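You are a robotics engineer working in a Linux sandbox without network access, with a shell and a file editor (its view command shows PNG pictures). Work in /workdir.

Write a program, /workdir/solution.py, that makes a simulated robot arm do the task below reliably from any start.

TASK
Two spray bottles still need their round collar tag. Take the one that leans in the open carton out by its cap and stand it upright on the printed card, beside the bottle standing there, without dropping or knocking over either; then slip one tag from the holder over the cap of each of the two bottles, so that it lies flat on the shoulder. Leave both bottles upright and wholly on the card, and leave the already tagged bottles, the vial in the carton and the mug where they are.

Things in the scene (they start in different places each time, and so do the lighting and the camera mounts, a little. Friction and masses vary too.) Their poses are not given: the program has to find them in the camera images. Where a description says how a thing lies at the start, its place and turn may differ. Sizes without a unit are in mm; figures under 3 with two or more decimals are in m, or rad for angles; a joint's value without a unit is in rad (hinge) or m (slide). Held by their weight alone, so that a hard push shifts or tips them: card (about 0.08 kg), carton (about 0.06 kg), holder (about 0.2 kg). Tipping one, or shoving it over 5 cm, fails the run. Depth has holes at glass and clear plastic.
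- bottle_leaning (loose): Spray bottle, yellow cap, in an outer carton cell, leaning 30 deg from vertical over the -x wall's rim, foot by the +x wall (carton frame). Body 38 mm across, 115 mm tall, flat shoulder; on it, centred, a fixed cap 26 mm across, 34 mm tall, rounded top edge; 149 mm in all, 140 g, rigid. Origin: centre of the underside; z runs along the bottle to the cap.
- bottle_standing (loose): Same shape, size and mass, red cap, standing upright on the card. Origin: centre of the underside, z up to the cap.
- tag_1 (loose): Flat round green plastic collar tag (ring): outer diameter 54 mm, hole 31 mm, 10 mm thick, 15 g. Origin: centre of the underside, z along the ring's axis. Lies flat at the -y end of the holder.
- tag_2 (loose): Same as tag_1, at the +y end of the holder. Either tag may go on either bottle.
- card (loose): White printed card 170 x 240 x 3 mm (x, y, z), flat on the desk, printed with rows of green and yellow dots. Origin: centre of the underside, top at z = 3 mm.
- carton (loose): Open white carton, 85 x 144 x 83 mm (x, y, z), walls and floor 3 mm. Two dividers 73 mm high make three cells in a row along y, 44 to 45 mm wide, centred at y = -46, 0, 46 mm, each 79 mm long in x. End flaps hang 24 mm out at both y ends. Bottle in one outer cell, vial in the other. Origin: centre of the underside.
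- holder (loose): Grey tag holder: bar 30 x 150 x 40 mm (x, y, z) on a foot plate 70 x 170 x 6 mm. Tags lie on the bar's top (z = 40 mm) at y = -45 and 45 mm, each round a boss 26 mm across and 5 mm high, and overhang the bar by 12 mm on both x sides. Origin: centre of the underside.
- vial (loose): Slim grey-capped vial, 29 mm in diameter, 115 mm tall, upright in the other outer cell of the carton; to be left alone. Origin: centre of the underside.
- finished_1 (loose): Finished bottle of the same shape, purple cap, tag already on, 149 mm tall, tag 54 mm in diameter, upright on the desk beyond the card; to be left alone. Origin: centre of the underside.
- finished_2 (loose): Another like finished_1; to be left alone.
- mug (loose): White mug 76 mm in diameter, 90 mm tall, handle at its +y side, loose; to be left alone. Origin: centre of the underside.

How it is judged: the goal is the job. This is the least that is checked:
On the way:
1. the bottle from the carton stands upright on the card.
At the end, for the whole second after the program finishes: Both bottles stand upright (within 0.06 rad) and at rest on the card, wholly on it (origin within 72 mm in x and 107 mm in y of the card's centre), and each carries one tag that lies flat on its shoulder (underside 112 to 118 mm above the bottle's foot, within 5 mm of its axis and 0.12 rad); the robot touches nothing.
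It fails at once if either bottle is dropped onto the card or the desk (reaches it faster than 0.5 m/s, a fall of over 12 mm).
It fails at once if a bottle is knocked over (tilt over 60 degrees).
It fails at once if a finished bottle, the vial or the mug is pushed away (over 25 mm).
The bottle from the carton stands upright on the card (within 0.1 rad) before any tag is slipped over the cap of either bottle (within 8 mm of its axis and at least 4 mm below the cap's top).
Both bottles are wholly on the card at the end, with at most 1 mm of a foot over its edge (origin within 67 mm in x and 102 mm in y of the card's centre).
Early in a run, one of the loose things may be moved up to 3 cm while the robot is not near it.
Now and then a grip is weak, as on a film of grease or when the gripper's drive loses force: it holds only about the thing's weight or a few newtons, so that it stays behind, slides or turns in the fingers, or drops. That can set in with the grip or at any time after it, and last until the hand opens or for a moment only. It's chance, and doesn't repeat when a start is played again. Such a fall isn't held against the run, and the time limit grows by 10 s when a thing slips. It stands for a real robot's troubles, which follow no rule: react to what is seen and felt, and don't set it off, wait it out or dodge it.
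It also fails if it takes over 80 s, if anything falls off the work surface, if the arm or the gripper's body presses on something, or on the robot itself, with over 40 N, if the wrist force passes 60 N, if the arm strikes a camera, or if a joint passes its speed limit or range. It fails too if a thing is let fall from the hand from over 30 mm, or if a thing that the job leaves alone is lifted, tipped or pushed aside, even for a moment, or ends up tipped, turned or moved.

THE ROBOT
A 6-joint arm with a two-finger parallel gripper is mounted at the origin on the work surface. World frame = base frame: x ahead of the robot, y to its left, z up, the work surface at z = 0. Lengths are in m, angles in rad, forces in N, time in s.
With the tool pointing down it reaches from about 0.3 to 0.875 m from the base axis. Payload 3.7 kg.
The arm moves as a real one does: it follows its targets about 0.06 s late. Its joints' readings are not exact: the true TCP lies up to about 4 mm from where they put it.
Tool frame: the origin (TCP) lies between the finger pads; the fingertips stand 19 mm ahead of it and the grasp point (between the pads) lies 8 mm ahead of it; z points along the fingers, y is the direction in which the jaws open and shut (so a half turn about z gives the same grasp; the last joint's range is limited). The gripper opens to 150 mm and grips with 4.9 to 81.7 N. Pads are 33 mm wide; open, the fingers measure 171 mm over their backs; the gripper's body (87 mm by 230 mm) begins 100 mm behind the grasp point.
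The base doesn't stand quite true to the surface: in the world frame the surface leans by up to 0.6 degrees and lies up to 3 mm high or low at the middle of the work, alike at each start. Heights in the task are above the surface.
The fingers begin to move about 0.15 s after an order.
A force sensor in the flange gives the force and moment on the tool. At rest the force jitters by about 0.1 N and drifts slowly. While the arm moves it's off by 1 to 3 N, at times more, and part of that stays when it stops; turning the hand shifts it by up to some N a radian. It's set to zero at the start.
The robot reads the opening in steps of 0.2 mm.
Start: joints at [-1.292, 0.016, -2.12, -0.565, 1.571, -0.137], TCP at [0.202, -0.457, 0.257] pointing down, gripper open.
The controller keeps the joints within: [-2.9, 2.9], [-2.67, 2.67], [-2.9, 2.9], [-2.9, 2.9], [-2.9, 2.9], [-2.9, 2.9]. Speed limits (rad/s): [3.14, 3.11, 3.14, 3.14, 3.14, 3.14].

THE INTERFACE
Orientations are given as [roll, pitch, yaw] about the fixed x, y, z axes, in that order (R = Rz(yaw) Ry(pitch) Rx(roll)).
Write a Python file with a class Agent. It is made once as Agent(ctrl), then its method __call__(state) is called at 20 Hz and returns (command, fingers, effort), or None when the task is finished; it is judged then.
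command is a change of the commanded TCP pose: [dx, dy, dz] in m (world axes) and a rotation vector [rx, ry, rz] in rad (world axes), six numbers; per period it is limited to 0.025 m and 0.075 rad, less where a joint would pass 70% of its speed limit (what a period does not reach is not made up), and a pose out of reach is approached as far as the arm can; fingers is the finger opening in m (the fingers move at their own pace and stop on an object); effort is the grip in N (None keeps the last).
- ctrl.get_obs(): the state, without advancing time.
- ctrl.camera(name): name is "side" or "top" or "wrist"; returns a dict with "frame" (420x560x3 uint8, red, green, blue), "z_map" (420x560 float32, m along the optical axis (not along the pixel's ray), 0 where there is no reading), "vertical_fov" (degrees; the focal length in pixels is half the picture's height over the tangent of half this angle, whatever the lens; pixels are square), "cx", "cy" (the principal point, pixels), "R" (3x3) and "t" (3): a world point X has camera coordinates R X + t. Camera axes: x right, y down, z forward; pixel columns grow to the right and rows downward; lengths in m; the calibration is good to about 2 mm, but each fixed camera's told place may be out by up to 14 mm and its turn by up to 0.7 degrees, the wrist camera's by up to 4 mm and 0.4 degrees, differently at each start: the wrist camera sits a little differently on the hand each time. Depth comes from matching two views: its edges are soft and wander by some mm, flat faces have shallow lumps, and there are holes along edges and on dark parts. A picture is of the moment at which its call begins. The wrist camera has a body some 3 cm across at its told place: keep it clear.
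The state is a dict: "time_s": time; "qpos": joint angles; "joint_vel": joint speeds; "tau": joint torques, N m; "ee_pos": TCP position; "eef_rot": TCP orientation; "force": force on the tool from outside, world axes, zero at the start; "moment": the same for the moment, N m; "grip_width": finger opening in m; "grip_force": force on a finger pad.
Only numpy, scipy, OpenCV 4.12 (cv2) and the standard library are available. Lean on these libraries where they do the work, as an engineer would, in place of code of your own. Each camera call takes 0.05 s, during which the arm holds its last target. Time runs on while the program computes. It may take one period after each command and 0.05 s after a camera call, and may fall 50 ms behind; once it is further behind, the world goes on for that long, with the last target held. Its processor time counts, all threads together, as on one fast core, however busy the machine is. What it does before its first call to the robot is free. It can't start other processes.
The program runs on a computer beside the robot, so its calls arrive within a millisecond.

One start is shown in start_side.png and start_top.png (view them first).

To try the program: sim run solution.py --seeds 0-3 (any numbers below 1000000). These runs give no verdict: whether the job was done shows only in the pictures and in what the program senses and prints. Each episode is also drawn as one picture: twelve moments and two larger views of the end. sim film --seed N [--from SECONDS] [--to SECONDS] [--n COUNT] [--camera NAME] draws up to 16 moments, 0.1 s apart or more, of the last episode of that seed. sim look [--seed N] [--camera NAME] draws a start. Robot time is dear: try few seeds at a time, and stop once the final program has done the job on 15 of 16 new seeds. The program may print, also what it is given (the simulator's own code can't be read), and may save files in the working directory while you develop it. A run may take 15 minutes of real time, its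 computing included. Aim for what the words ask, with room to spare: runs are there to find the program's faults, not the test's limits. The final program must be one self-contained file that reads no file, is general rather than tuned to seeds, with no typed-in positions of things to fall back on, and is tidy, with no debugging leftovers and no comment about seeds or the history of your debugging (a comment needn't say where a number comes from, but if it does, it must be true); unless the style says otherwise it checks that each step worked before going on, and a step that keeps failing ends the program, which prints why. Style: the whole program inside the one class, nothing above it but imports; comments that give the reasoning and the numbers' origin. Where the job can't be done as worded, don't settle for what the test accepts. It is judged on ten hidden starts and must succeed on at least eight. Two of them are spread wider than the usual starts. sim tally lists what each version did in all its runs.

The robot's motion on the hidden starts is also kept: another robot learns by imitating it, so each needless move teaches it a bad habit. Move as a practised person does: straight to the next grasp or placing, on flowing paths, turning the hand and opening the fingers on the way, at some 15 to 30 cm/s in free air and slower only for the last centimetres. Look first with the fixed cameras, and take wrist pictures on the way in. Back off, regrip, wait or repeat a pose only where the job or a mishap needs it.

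View /workdir/start_side.png

View /workdir/start_top.png

```bash
cd /workdir; ls -la; sim --help; sim run --help; sim look --help; sim film --help; nproc; python3 -c "import matplotlib; print(matplotlib.__version__)"; python3 --version
```

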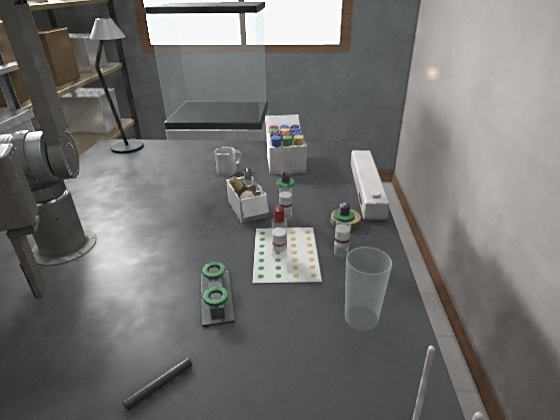

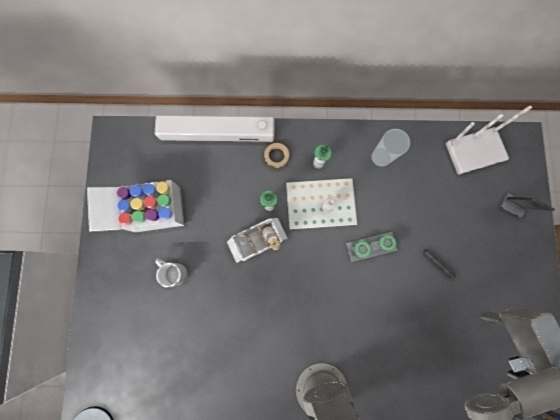

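```text
total 572
drwxr-xr-x  3 agent agent   4096 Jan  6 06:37 .
drwxr-xr-x 23 root  root    4096 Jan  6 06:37 ..
drwxr-xr-x  2 agent agent   4096 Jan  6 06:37 pics
-rw-r--r--  1 agent agent 292370 Jan  1  1970 start_side.png
-rw-r--r--  1 agent agent 275224 Jan  1  1970 start_top.png
usage: sim [-h] {run,look,film,tally} ...

positional arguments:
  {run,look,film,tally}

options:
  -h, --help            show this help message and exit
usage: sim run [-h] [--seeds SEEDS] [--film] program

positional arguments:
  program

options:
  -h, --help     show this help message and exit
  --seeds SEEDS
  --film
usage: sim look [-h] [--seed SEED] [--camera CAMERA]

options:
  -h, --help       show this help message and exit
  --seed SEED
  --camera CAMERA
usage: sim film [-h] [--seed SEED] [--from START] [--to STOP] [--n N]
                [--camera CAMERA]

options:
  -h, --help       show this help message and exit
  --seed SEED
  --from START
  --to STOP
  --n N
  --camera CAMERA
4
Python 3.13.15
Traceback (most recent call last):
  File "<string>", line 1, in <module>
    import matplotlib; print(matplotlib.__version__)
    ^^^^^^^^^^^^^^^^^
ModuleNotFoundError: No module named 'matplotlib'
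```

```bash
cd /workdir; mkdir -p data; cat > cap.py <<'E'
import numpy as np, pickle, time, os
class Agent:
    def __init__(s, ctrl):
        s.c=ctrl
    def __call__(s, st):
        d={n:s.c.camera(n) for n in ("side","top","wrist")}
        d['st']=st
        k=len(os.listdir('/workdir/data'))
        pickle.dump(d,open(f'/workdir/data/s{k}.pkl','wb'))
        print(k,st)
        for n in ("side","top","wrist"):
            c=d[n]; print(n,c['vertical_fov'],c['cx'],c['cy'],-np.array(c['R']).T@c['t'],np.round(c['R'],3))
        return None
E
sim run cap.py --seeds 0; ls pics data; sim look --seed 1 --camera wrist; sim tally
```

```text
seed 0: ran (1.45 s)
  peaks (forces smoothed over 0.04 s; joint_speed as a share of its limit): {'wrist_N': 0.02, 'joint_speed': 0.0}
  printed:
    0 {'time_s': 0.0, 'qpos': array([-1.29181623,  0.0164024 , -2.11960235, -0.56427009,  1.57079768,
           -0.13683219]), 'joint_vel': array([ 0.0016354 , -0.0010683 , -0.00276617, -0.00133633, -0.00265976,
           -0.00035326]), 'tau': array([ 1.76486989e-01, -1.74928376e+01,  1.81374725e+01, -4.76192673e+00,
            4.50233842e-03,  4.63910253e-03]), 'ee_pos': array([ 0.20192981, -0.45723853,  0.25718259]), 'eef_rot': array([-3.14146332e+00,  9.29373179e-04, -1.15498398e+00]), 'force': array([0., 0., 0.]), 'moment': array([-7.20445265e-05, -1.01368950e-03,  6.13191323e-04]), 'grip_force': 0.0, 'grip_width': 0.149947}
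    side 57.27800969753511 280.65205170936616 210.1501385886216 [ 0.66316567 -0.8527373   0.63149641] [[ 0.998  0.063 -0.004]
     [ 0.029 -0.507 -0.861]
     [-0.056  0.859 -0.508]]
    top 63.48659676417976 282.09111148234535 208.51238561458138 [0.43610908 0.13482226 1.18563728] [[-0.013 -1.     0.008]
     [-0.989  0.012 -0.147]
     [ 0.147 -0.01  -0.989]]
    wrist 50.56055892264424 281.64261794938994 209.3267911997472 [ 0.21615838 -0.52513564  0.44500128] [[-0.915 -0.404 -0.   ]
     [-0.395  0.894  0.211]
     [-0.085  0.193 -0.977]]
1 run
data:
s0.pkl

pics:
picture: /workdir/pics/look_1.png
version 1, cap.py: 1 runs, on seeds 0; peak wrist force 0 N, highest fall 0 mm, largest shift of a thing to be left alone 0 mm
The program as it stands hasn't run.
```

```bash
cd /workdir; sed -i '/print(/d; /for n in ("side","top","wrist"):$/d' cap.py; cat cap.py; sim run cap.py --seeds 1-9 | grep seed; ls data pics
cat > util.py <<'E'
import numpy as np, cv2, pickle
def load(k): return pickle.load(open(f'/workdir/data/s{k}.pkl','rb'))
def cloud(c):
    z=c['z_map']; h,w=z.shape; f=h/2/np.tan(np.radians(c['vertical_fov'])/2)
    u,v=np.meshgrid(np.arange(w),np.arange(h))
    P=np.stack([(u-c['cx'])/f*z,(v-c['cy'])/f*z,z],-1)
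    return (P-np.array(c['t']))@np.array(c['R'])
def proj(c,X):
    f=210/np.tan(np.radians(c['vertical_fov'])/2)
    p=np.asarray(X)@np.array(c['R']).T+c['t']
    return np.stack([p[...,0]/p[...,2]*f+c['cx'],p[...,1]/p[...,2]*f+c['cy']],-1)
def hmap(c,lo=-0.01,hi=0.17):
    P=cloud(c); im=cv2.applyColorMap(np.clip((P[...,2]-lo)/(hi-lo)*255,0,255).astype(np.uint8),cv2.COLORMAP_TURBO)
    im[c['z_map']==0]=0; return im
E
python3 -c "
from util import *
import os
n=len(os.listdir('data'))
for nm in ('top','side'):
  ims=[load(k)[nm]['frame'][...,::-1] for k in range(1,10)]
  cv2.imwrite(f'pics/all_{nm}.png',np.vstack([np.hstack(ims[i:i+3]) for i in (0,3,6)]))
d=load(0)
rows=[]
for nm,(x,y) in (('top',(210,130)),('side',(180,160))):
  c=d[nm]; rows.append(np.hstack([cv2.resize(i[y:y+170,x:x+200],None,fx=4,fy=4,interpolation=cv2.INTER_NEAREST) for i in (c['frame'][...,::-1],hmap(c))]))
cv2.imwrite('pics/z.png',np.vstack(rows))
"
```

View /workdir/pics/all_top.png

View /workdir/pics/all_side.png

View /workdir/pics/z.png

```text
import numpy as np, pickle, time, os
class Agent:
    def __init__(s, ctrl):
        s.c=ctrl
    def __call__(s, st):
        d={n:s.c.camera(n) for n in ("side","top","wrist")}
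        d['st']=st
        k=len(os.listdir('/workdir/data'))
        pickle.dump(d,open(f'/workdir/data/s{k}.pkl','wb'))
        return None
seed 1: ran (1.45 s)
seed 2: ran (1.45 s)
seed 3: ran (1.45 s)
seed 4: ran (1.45 s)
seed 5: ran (1.45 s)
seed 6: ran (1.45 s)
seed 7: ran (1.45 s)
seed 8: ran (1.45 s)
seed 9: ran (1.45 s)
data:
s0.pkl
s1.pkl
s2.pkl
s3.pkl
s4.pkl
s5.pkl
s6.pkl
s7.pkl
s8.pkl
s9.pkl

pics:
look_1.png
```

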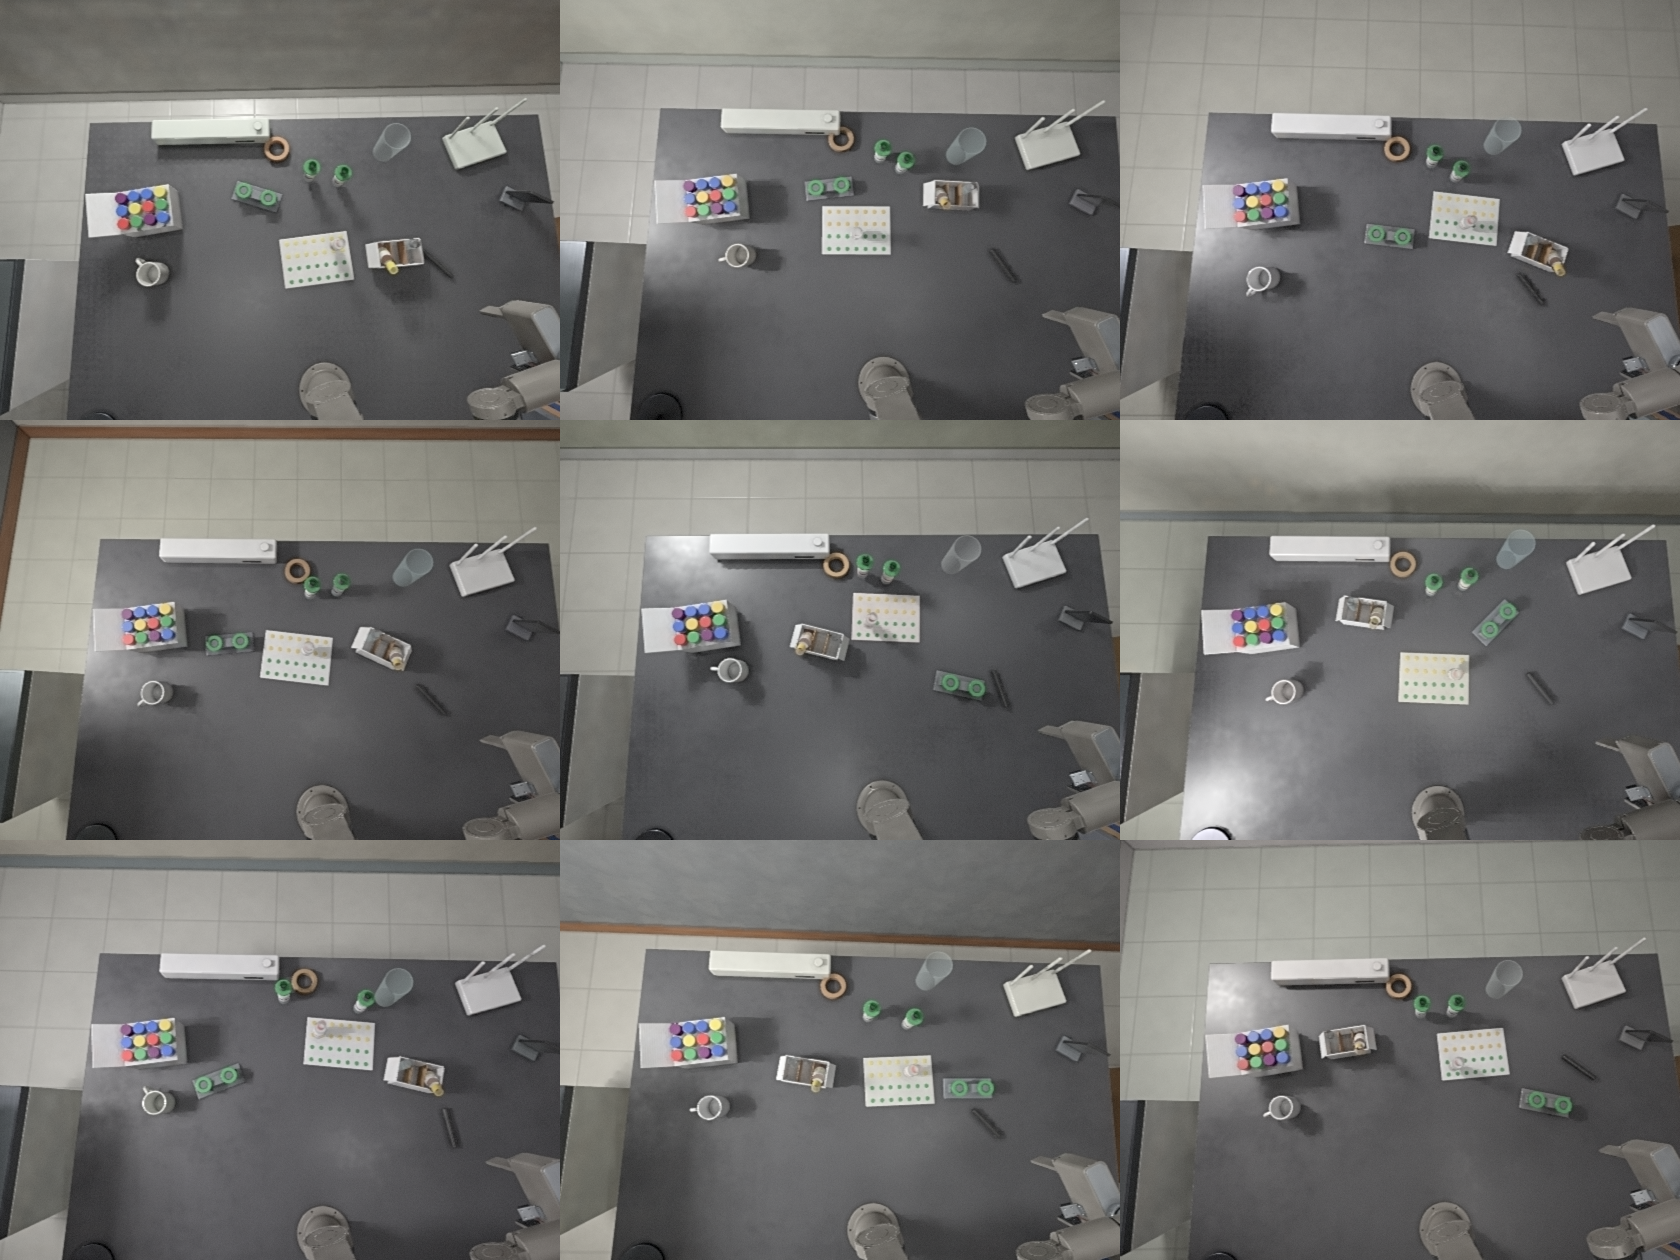

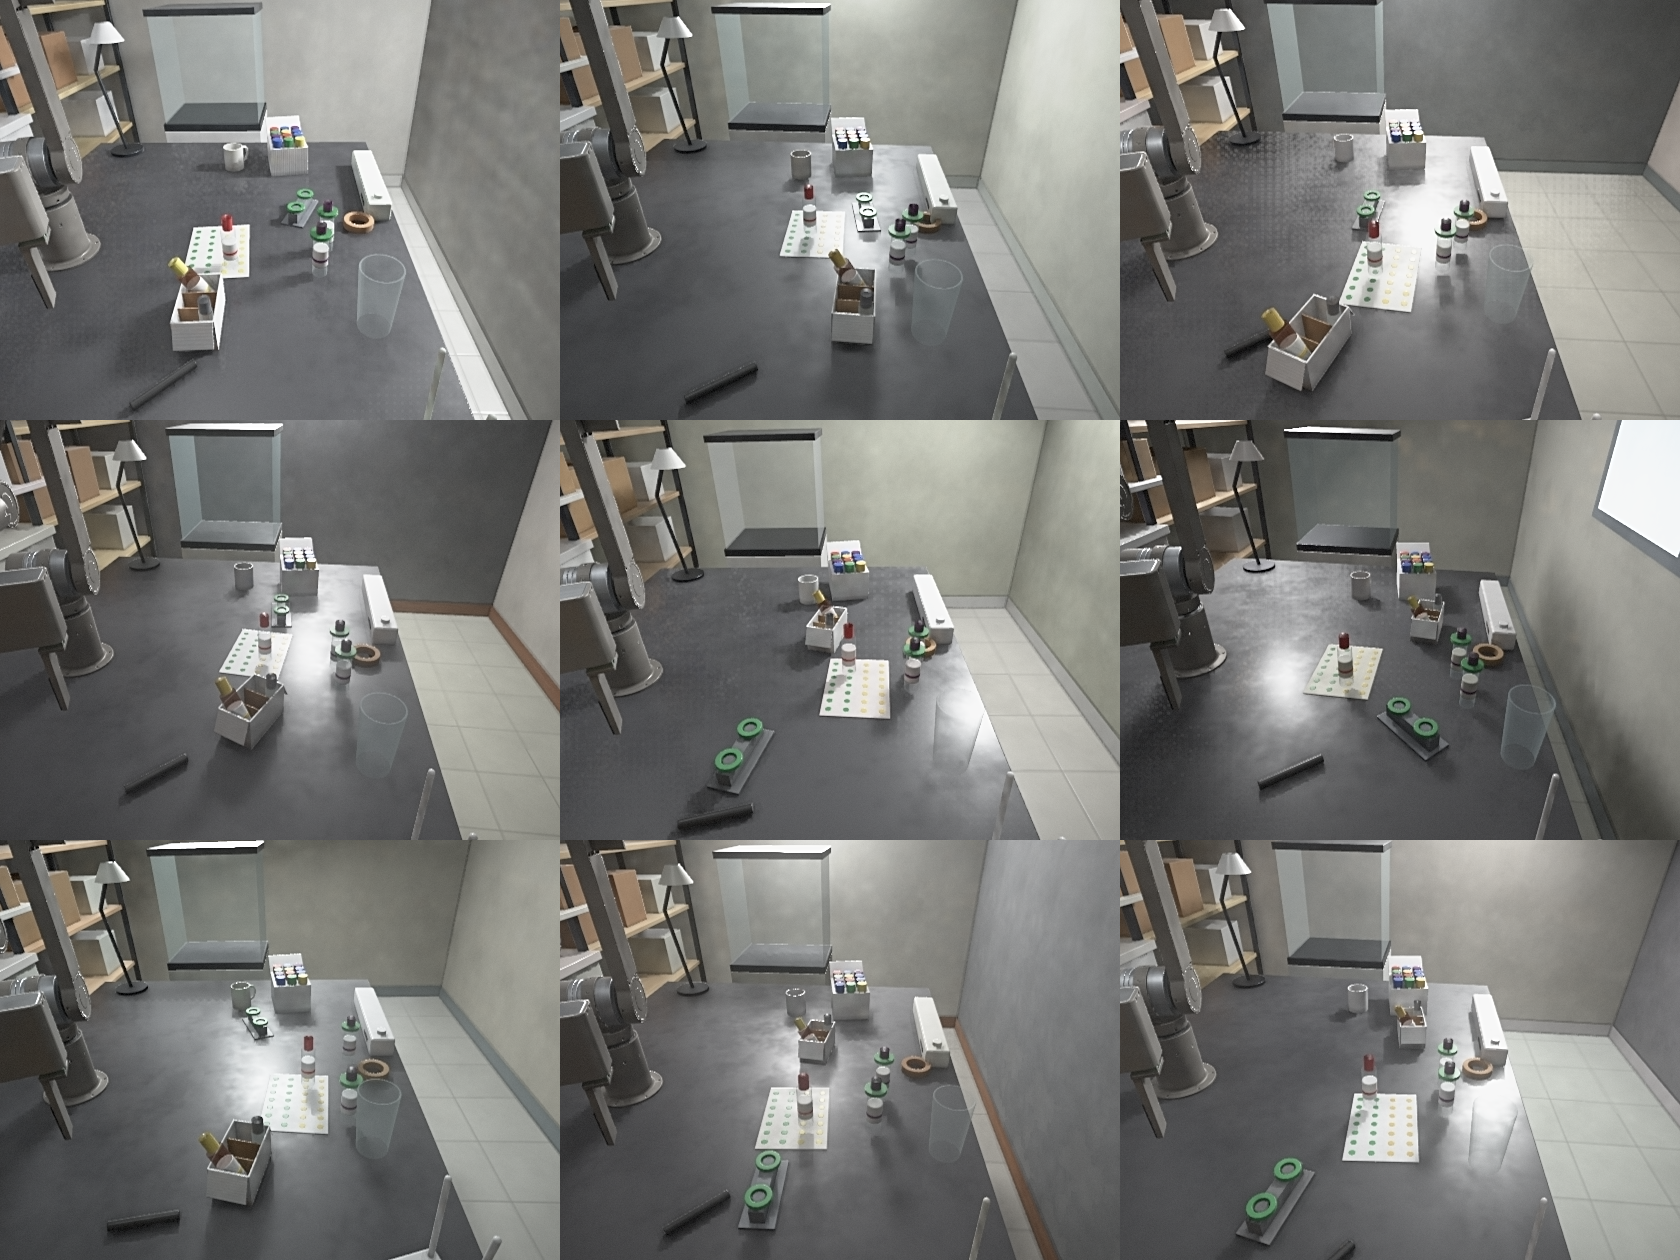

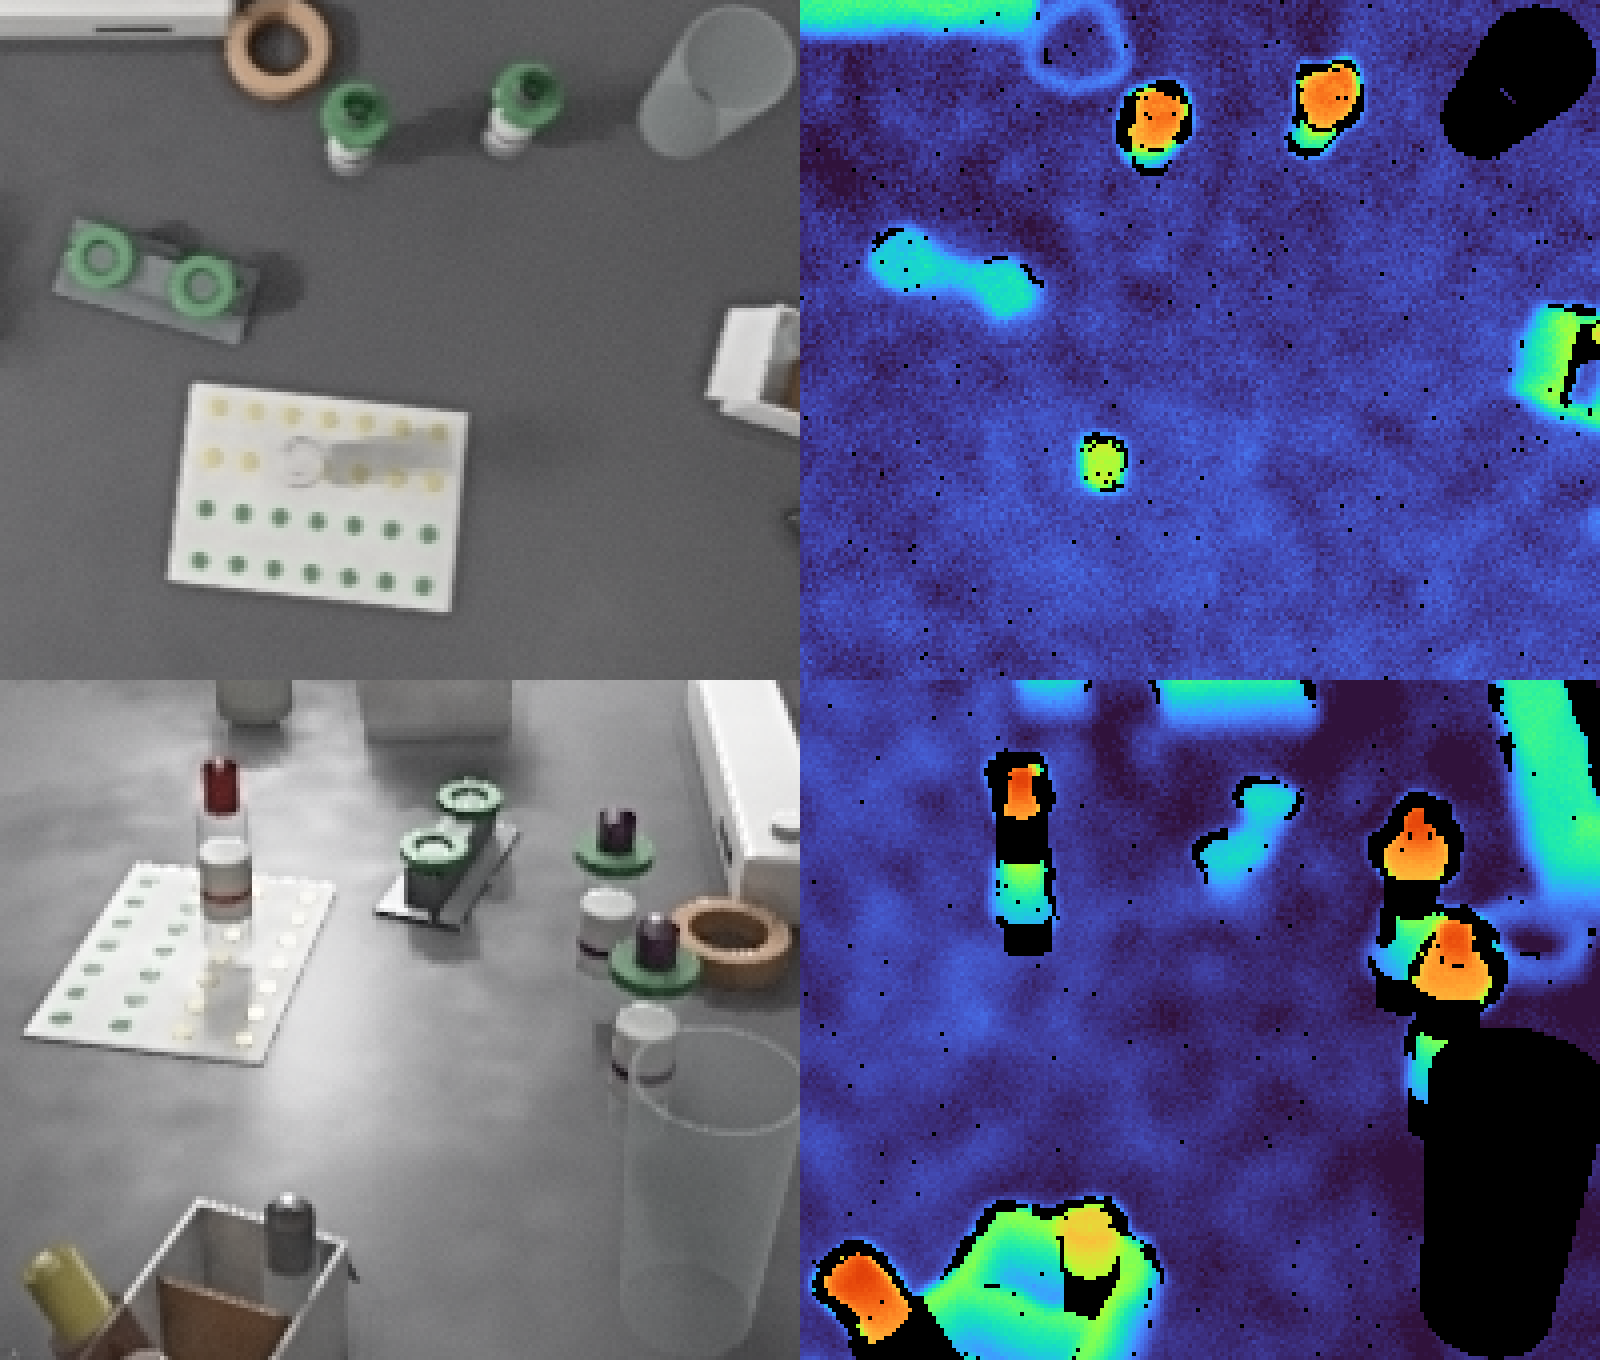

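```bash
cd /workdir; python3 -c "
from util import *
d=load(0); c=d['wrist']
cv2.imwrite('pics/w.png',cv2.resize(np.hstack([c['frame'][...,::-1],hmap(c,0,0.35)]),None,fx=1.5,fy=1.5))
from scipy.spatial.transform import Rotation as Ro
for k in range(10):
  d=load(k); c=d['wrist']; R=Ro.from_euler('xyz',d['st']['eef_rot']).as_matrix(); C=-c['R'].T@c['t']
  print(np.round(R.T@(C-d['st']['ee_pos']),4), np.round(R.T@c['R'][2],4), c['vertical_fov'], np.round(-d['top']['R'].T@d['top']['t'],3),np.round(-d['side']['R'].T@d['side']['t'],3))
pts=[None,(395,255),(391,195),(420,253),(383,228),(259,221),(244,192),(415,235),(246,232),(227,202)]
ims=[]
for k in range(1,10):
  c=load(k)['top']; x,y=pts[k]
  ims.append(np.hstack([cv2.resize(i[y-30:y+30,x-36:x+36],None,fx=4,fy=4,interpolation=cv2.INTER_NEAREST) for i in (c['frame'][...,::-1],hmap(c))]))
cv2.imwrite('pics/z.png',np.vstack([np.hstack(ims[i:i+3]) for i in (0,3,6)]))
"
```

View /workdir/pics/w.png

View /workdir/pics/z.png

```text
[ 0.0677  0.0144 -0.1879] [-2.100e-01 -2.000e-04  9.777e-01] 50.56055892264424 [0.436 0.135 1.186] [ 0.663 -0.853  0.631]
[ 0.0677  0.0144 -0.1879] [-2.100e-01 -2.000e-04  9.777e-01] 50.56055892264424 [0.409 0.149 1.2  ] [ 0.663 -0.839  0.647]
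[ 0.0677  0.0144 -0.1879] [-2.100e-01 -2.000e-04  9.777e-01] 50.56055892264424 [0.439 0.145 1.214] [ 0.643 -0.821  0.636]
[ 0.0677  0.0144 -0.1879] [-2.100e-01 -2.000e-04  9.777e-01] 50.56055892264424 [0.427 0.162 1.214] [ 0.662 -0.83   0.67 ]
[ 0.0677  0.0144 -0.1879] [-2.100e-01 -2.000e-04  9.777e-01] 50.56055892264424 [0.411 0.134 1.2  ] [ 0.678 -0.869  0.662]
[ 0.0677  0.0144 -0.1879] [-2.101e-01 -2.000e-04  9.777e-01] 50.56055892264424 [0.423 0.158 1.19 ] [ 0.642 -0.843  0.657]
[ 0.0677  0.0144 -0.1879] [-2.100e-01 -2.000e-04  9.777e-01] 50.56055892264424 [0.447 0.134 1.198] [ 0.66  -0.845  0.651]
[ 0.0677  0.0144 -0.1879] [-2.100e-01 -2.000e-04  9.777e-01] 50.56055892264424 [0.403 0.135 1.187] [ 0.643 -0.852  0.657]
[ 0.0677  0.0144 -0.1879] [-2.100e-01 -2.000e-04  9.777e-01] 50.56055892264424 [0.445 0.151 1.203] [ 0.676 -0.855  0.676]
[ 0.0677  0.0144 -0.1879] [-2.100e-01 -2.000e-04  9.777e-01] 50.56055892264424 [0.428 0.15  1.209] [ 0.675 -0.833  0.651]
```

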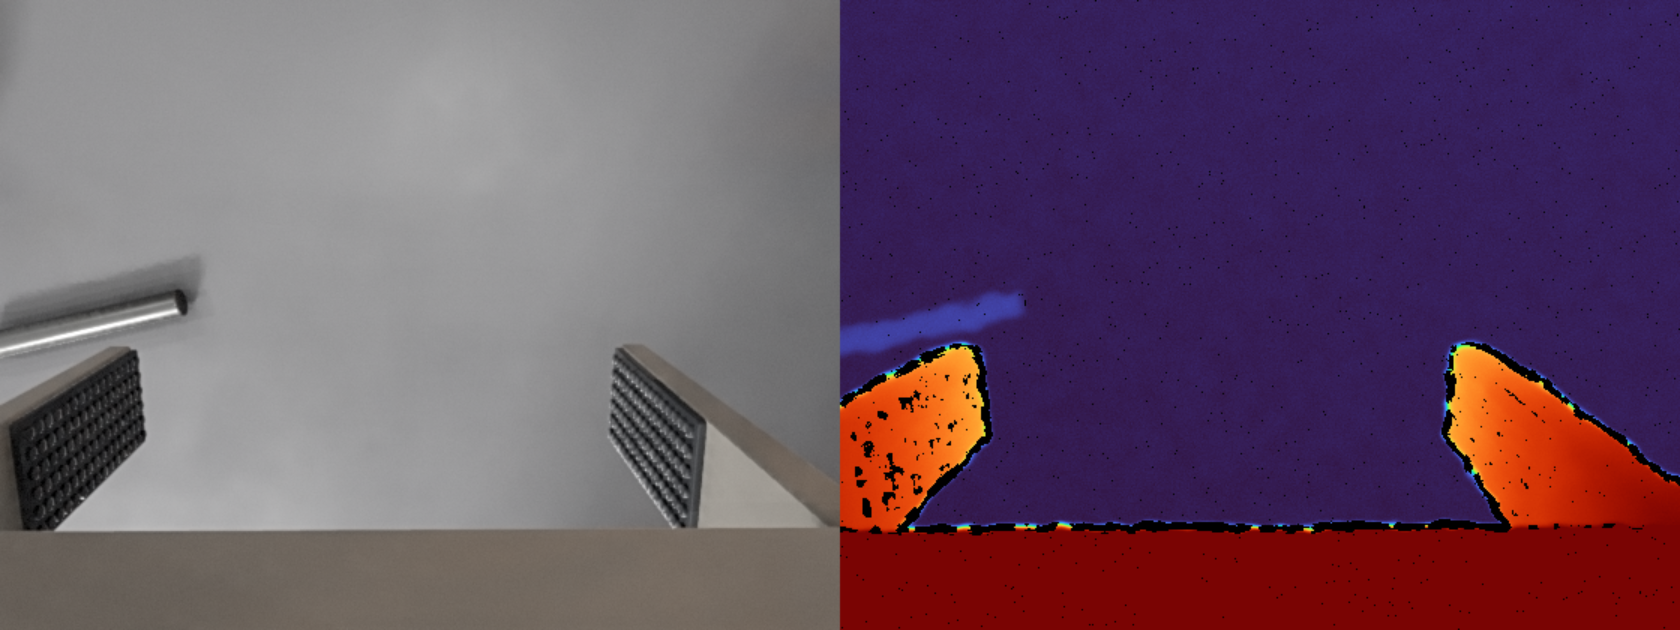

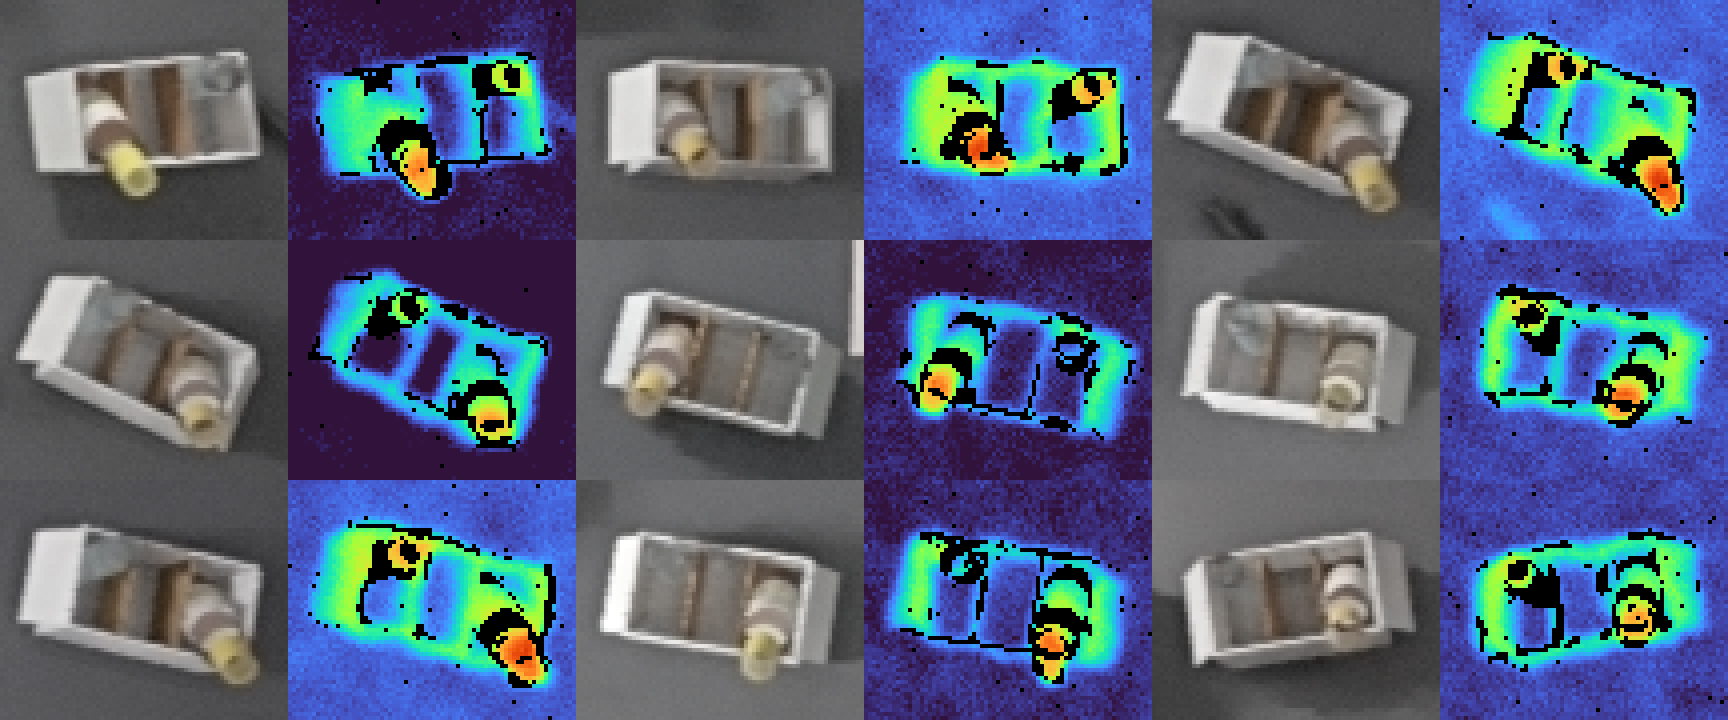

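```bash
cd /workdir; cat >> util.py <<'E'
def ray(c,u,v,z):
    f=210/np.tan(np.radians(c['vertical_fov'])/2)
    d=c['R'].T@np.array([(u-c['cx'])/f,(v-c['cy'])/f,1]); C=-c['R'].T@c['t']
    return C+d*(z-C[2])/d[2]
E
python3 -c "
from util import *
c=load(1)['top']
for n,p in dict(cap=(392,270,.125),stand=(338,243,.12),t1=(245,192,.05),t2=(268,198,.05),card=(316,260,0)).items(): print(n,ray(c,*p))
"
cat > ex.py <<'E'
import numpy as np, pickle, time, os
from scipy.spatial.transform import Rotation as Ro
class Agent:
    def __init__(s, ctrl):
        s.c=ctrl; s.g=s.run(); s.log=[]; s.pics={}; s.w=0.15
    def __call__(s, st):
        s.st=st; s.log.append(st)
        if len(s.log)==1: s.p=st['ee_pos'].copy(); s.R=Ro.from_euler('xyz',st['eef_rot'])
        st['cmd']=s.p.copy()
        try: return next(s.g)
        except StopIteration:
            pickle.dump((s.log,s.pics),open('/workdir/ex.pkl','wb')); return None
    def go(s,p,R,T):
        p0,R0=s.p.copy(),s.R; rv=(R*R0.inv()).as_rotvec(); n=int(T*20)
        for i in range(1,n+1):
            u=i/n; u=u*u*(3-2*u); pp=p0+(np.array(p)-p0)*u; RR=Ro.from_rotvec(rv*u)*R0
            c=np.r_[pp-s.p,(RR*s.R.inv()).as_rotvec()]; s.p,s.R=pp,RR
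            yield c,s.w,None
        for i in range(4): yield np.zeros(6),s.w,None
    def snap(s,n): s.pics[n]=(s.c.camera('wrist'),s.c.get_obs())
    def run(s):
        def D(yaw,tilt=0): return Ro.from_euler('z',yaw)*Ro.from_euler('y',-tilt)*Ro.from_euler('x',np.pi)
        s.snap('start')
        cap=np.array(CAP); R=D(0.1,np.radians(30)); z=R.apply([0,0,1]); s.w=0.06
        yield from s.go(cap-z*0.15,R,2.5); s.snap('cap15')
        yield from s.go(cap-z*0.07,R,.8); s.snap('cap7')
        b=np.array(ST); R=D(0.)
        yield from s.go([b[0],b[1],.28],R,1.8); s.snap('st28')
        yield from s.go([b[0],b[1],.19],R,.8); s.snap('st19')
        t=np.array(TG); R=D(1.3); s.w=.08
        yield from s.go([b[0],b[1],.25],D(0.2),.6)
        yield from s.go([t[0],t[1],.22],R,2.2); s.snap('t22')
        yield from s.go([t[0],t[1],.11],R,1); s.snap('t11')
E
```

```text
cap [ 0.37808291 -0.19126224  0.125     ]
stand [ 0.46545338 -0.02769714  0.12      ]
t1 [0.65112547 0.27438951 0.05      ]
t2 [0.6284168  0.19512878 0.05      ]
card [0.41409363 0.03228659 0.        ]
```

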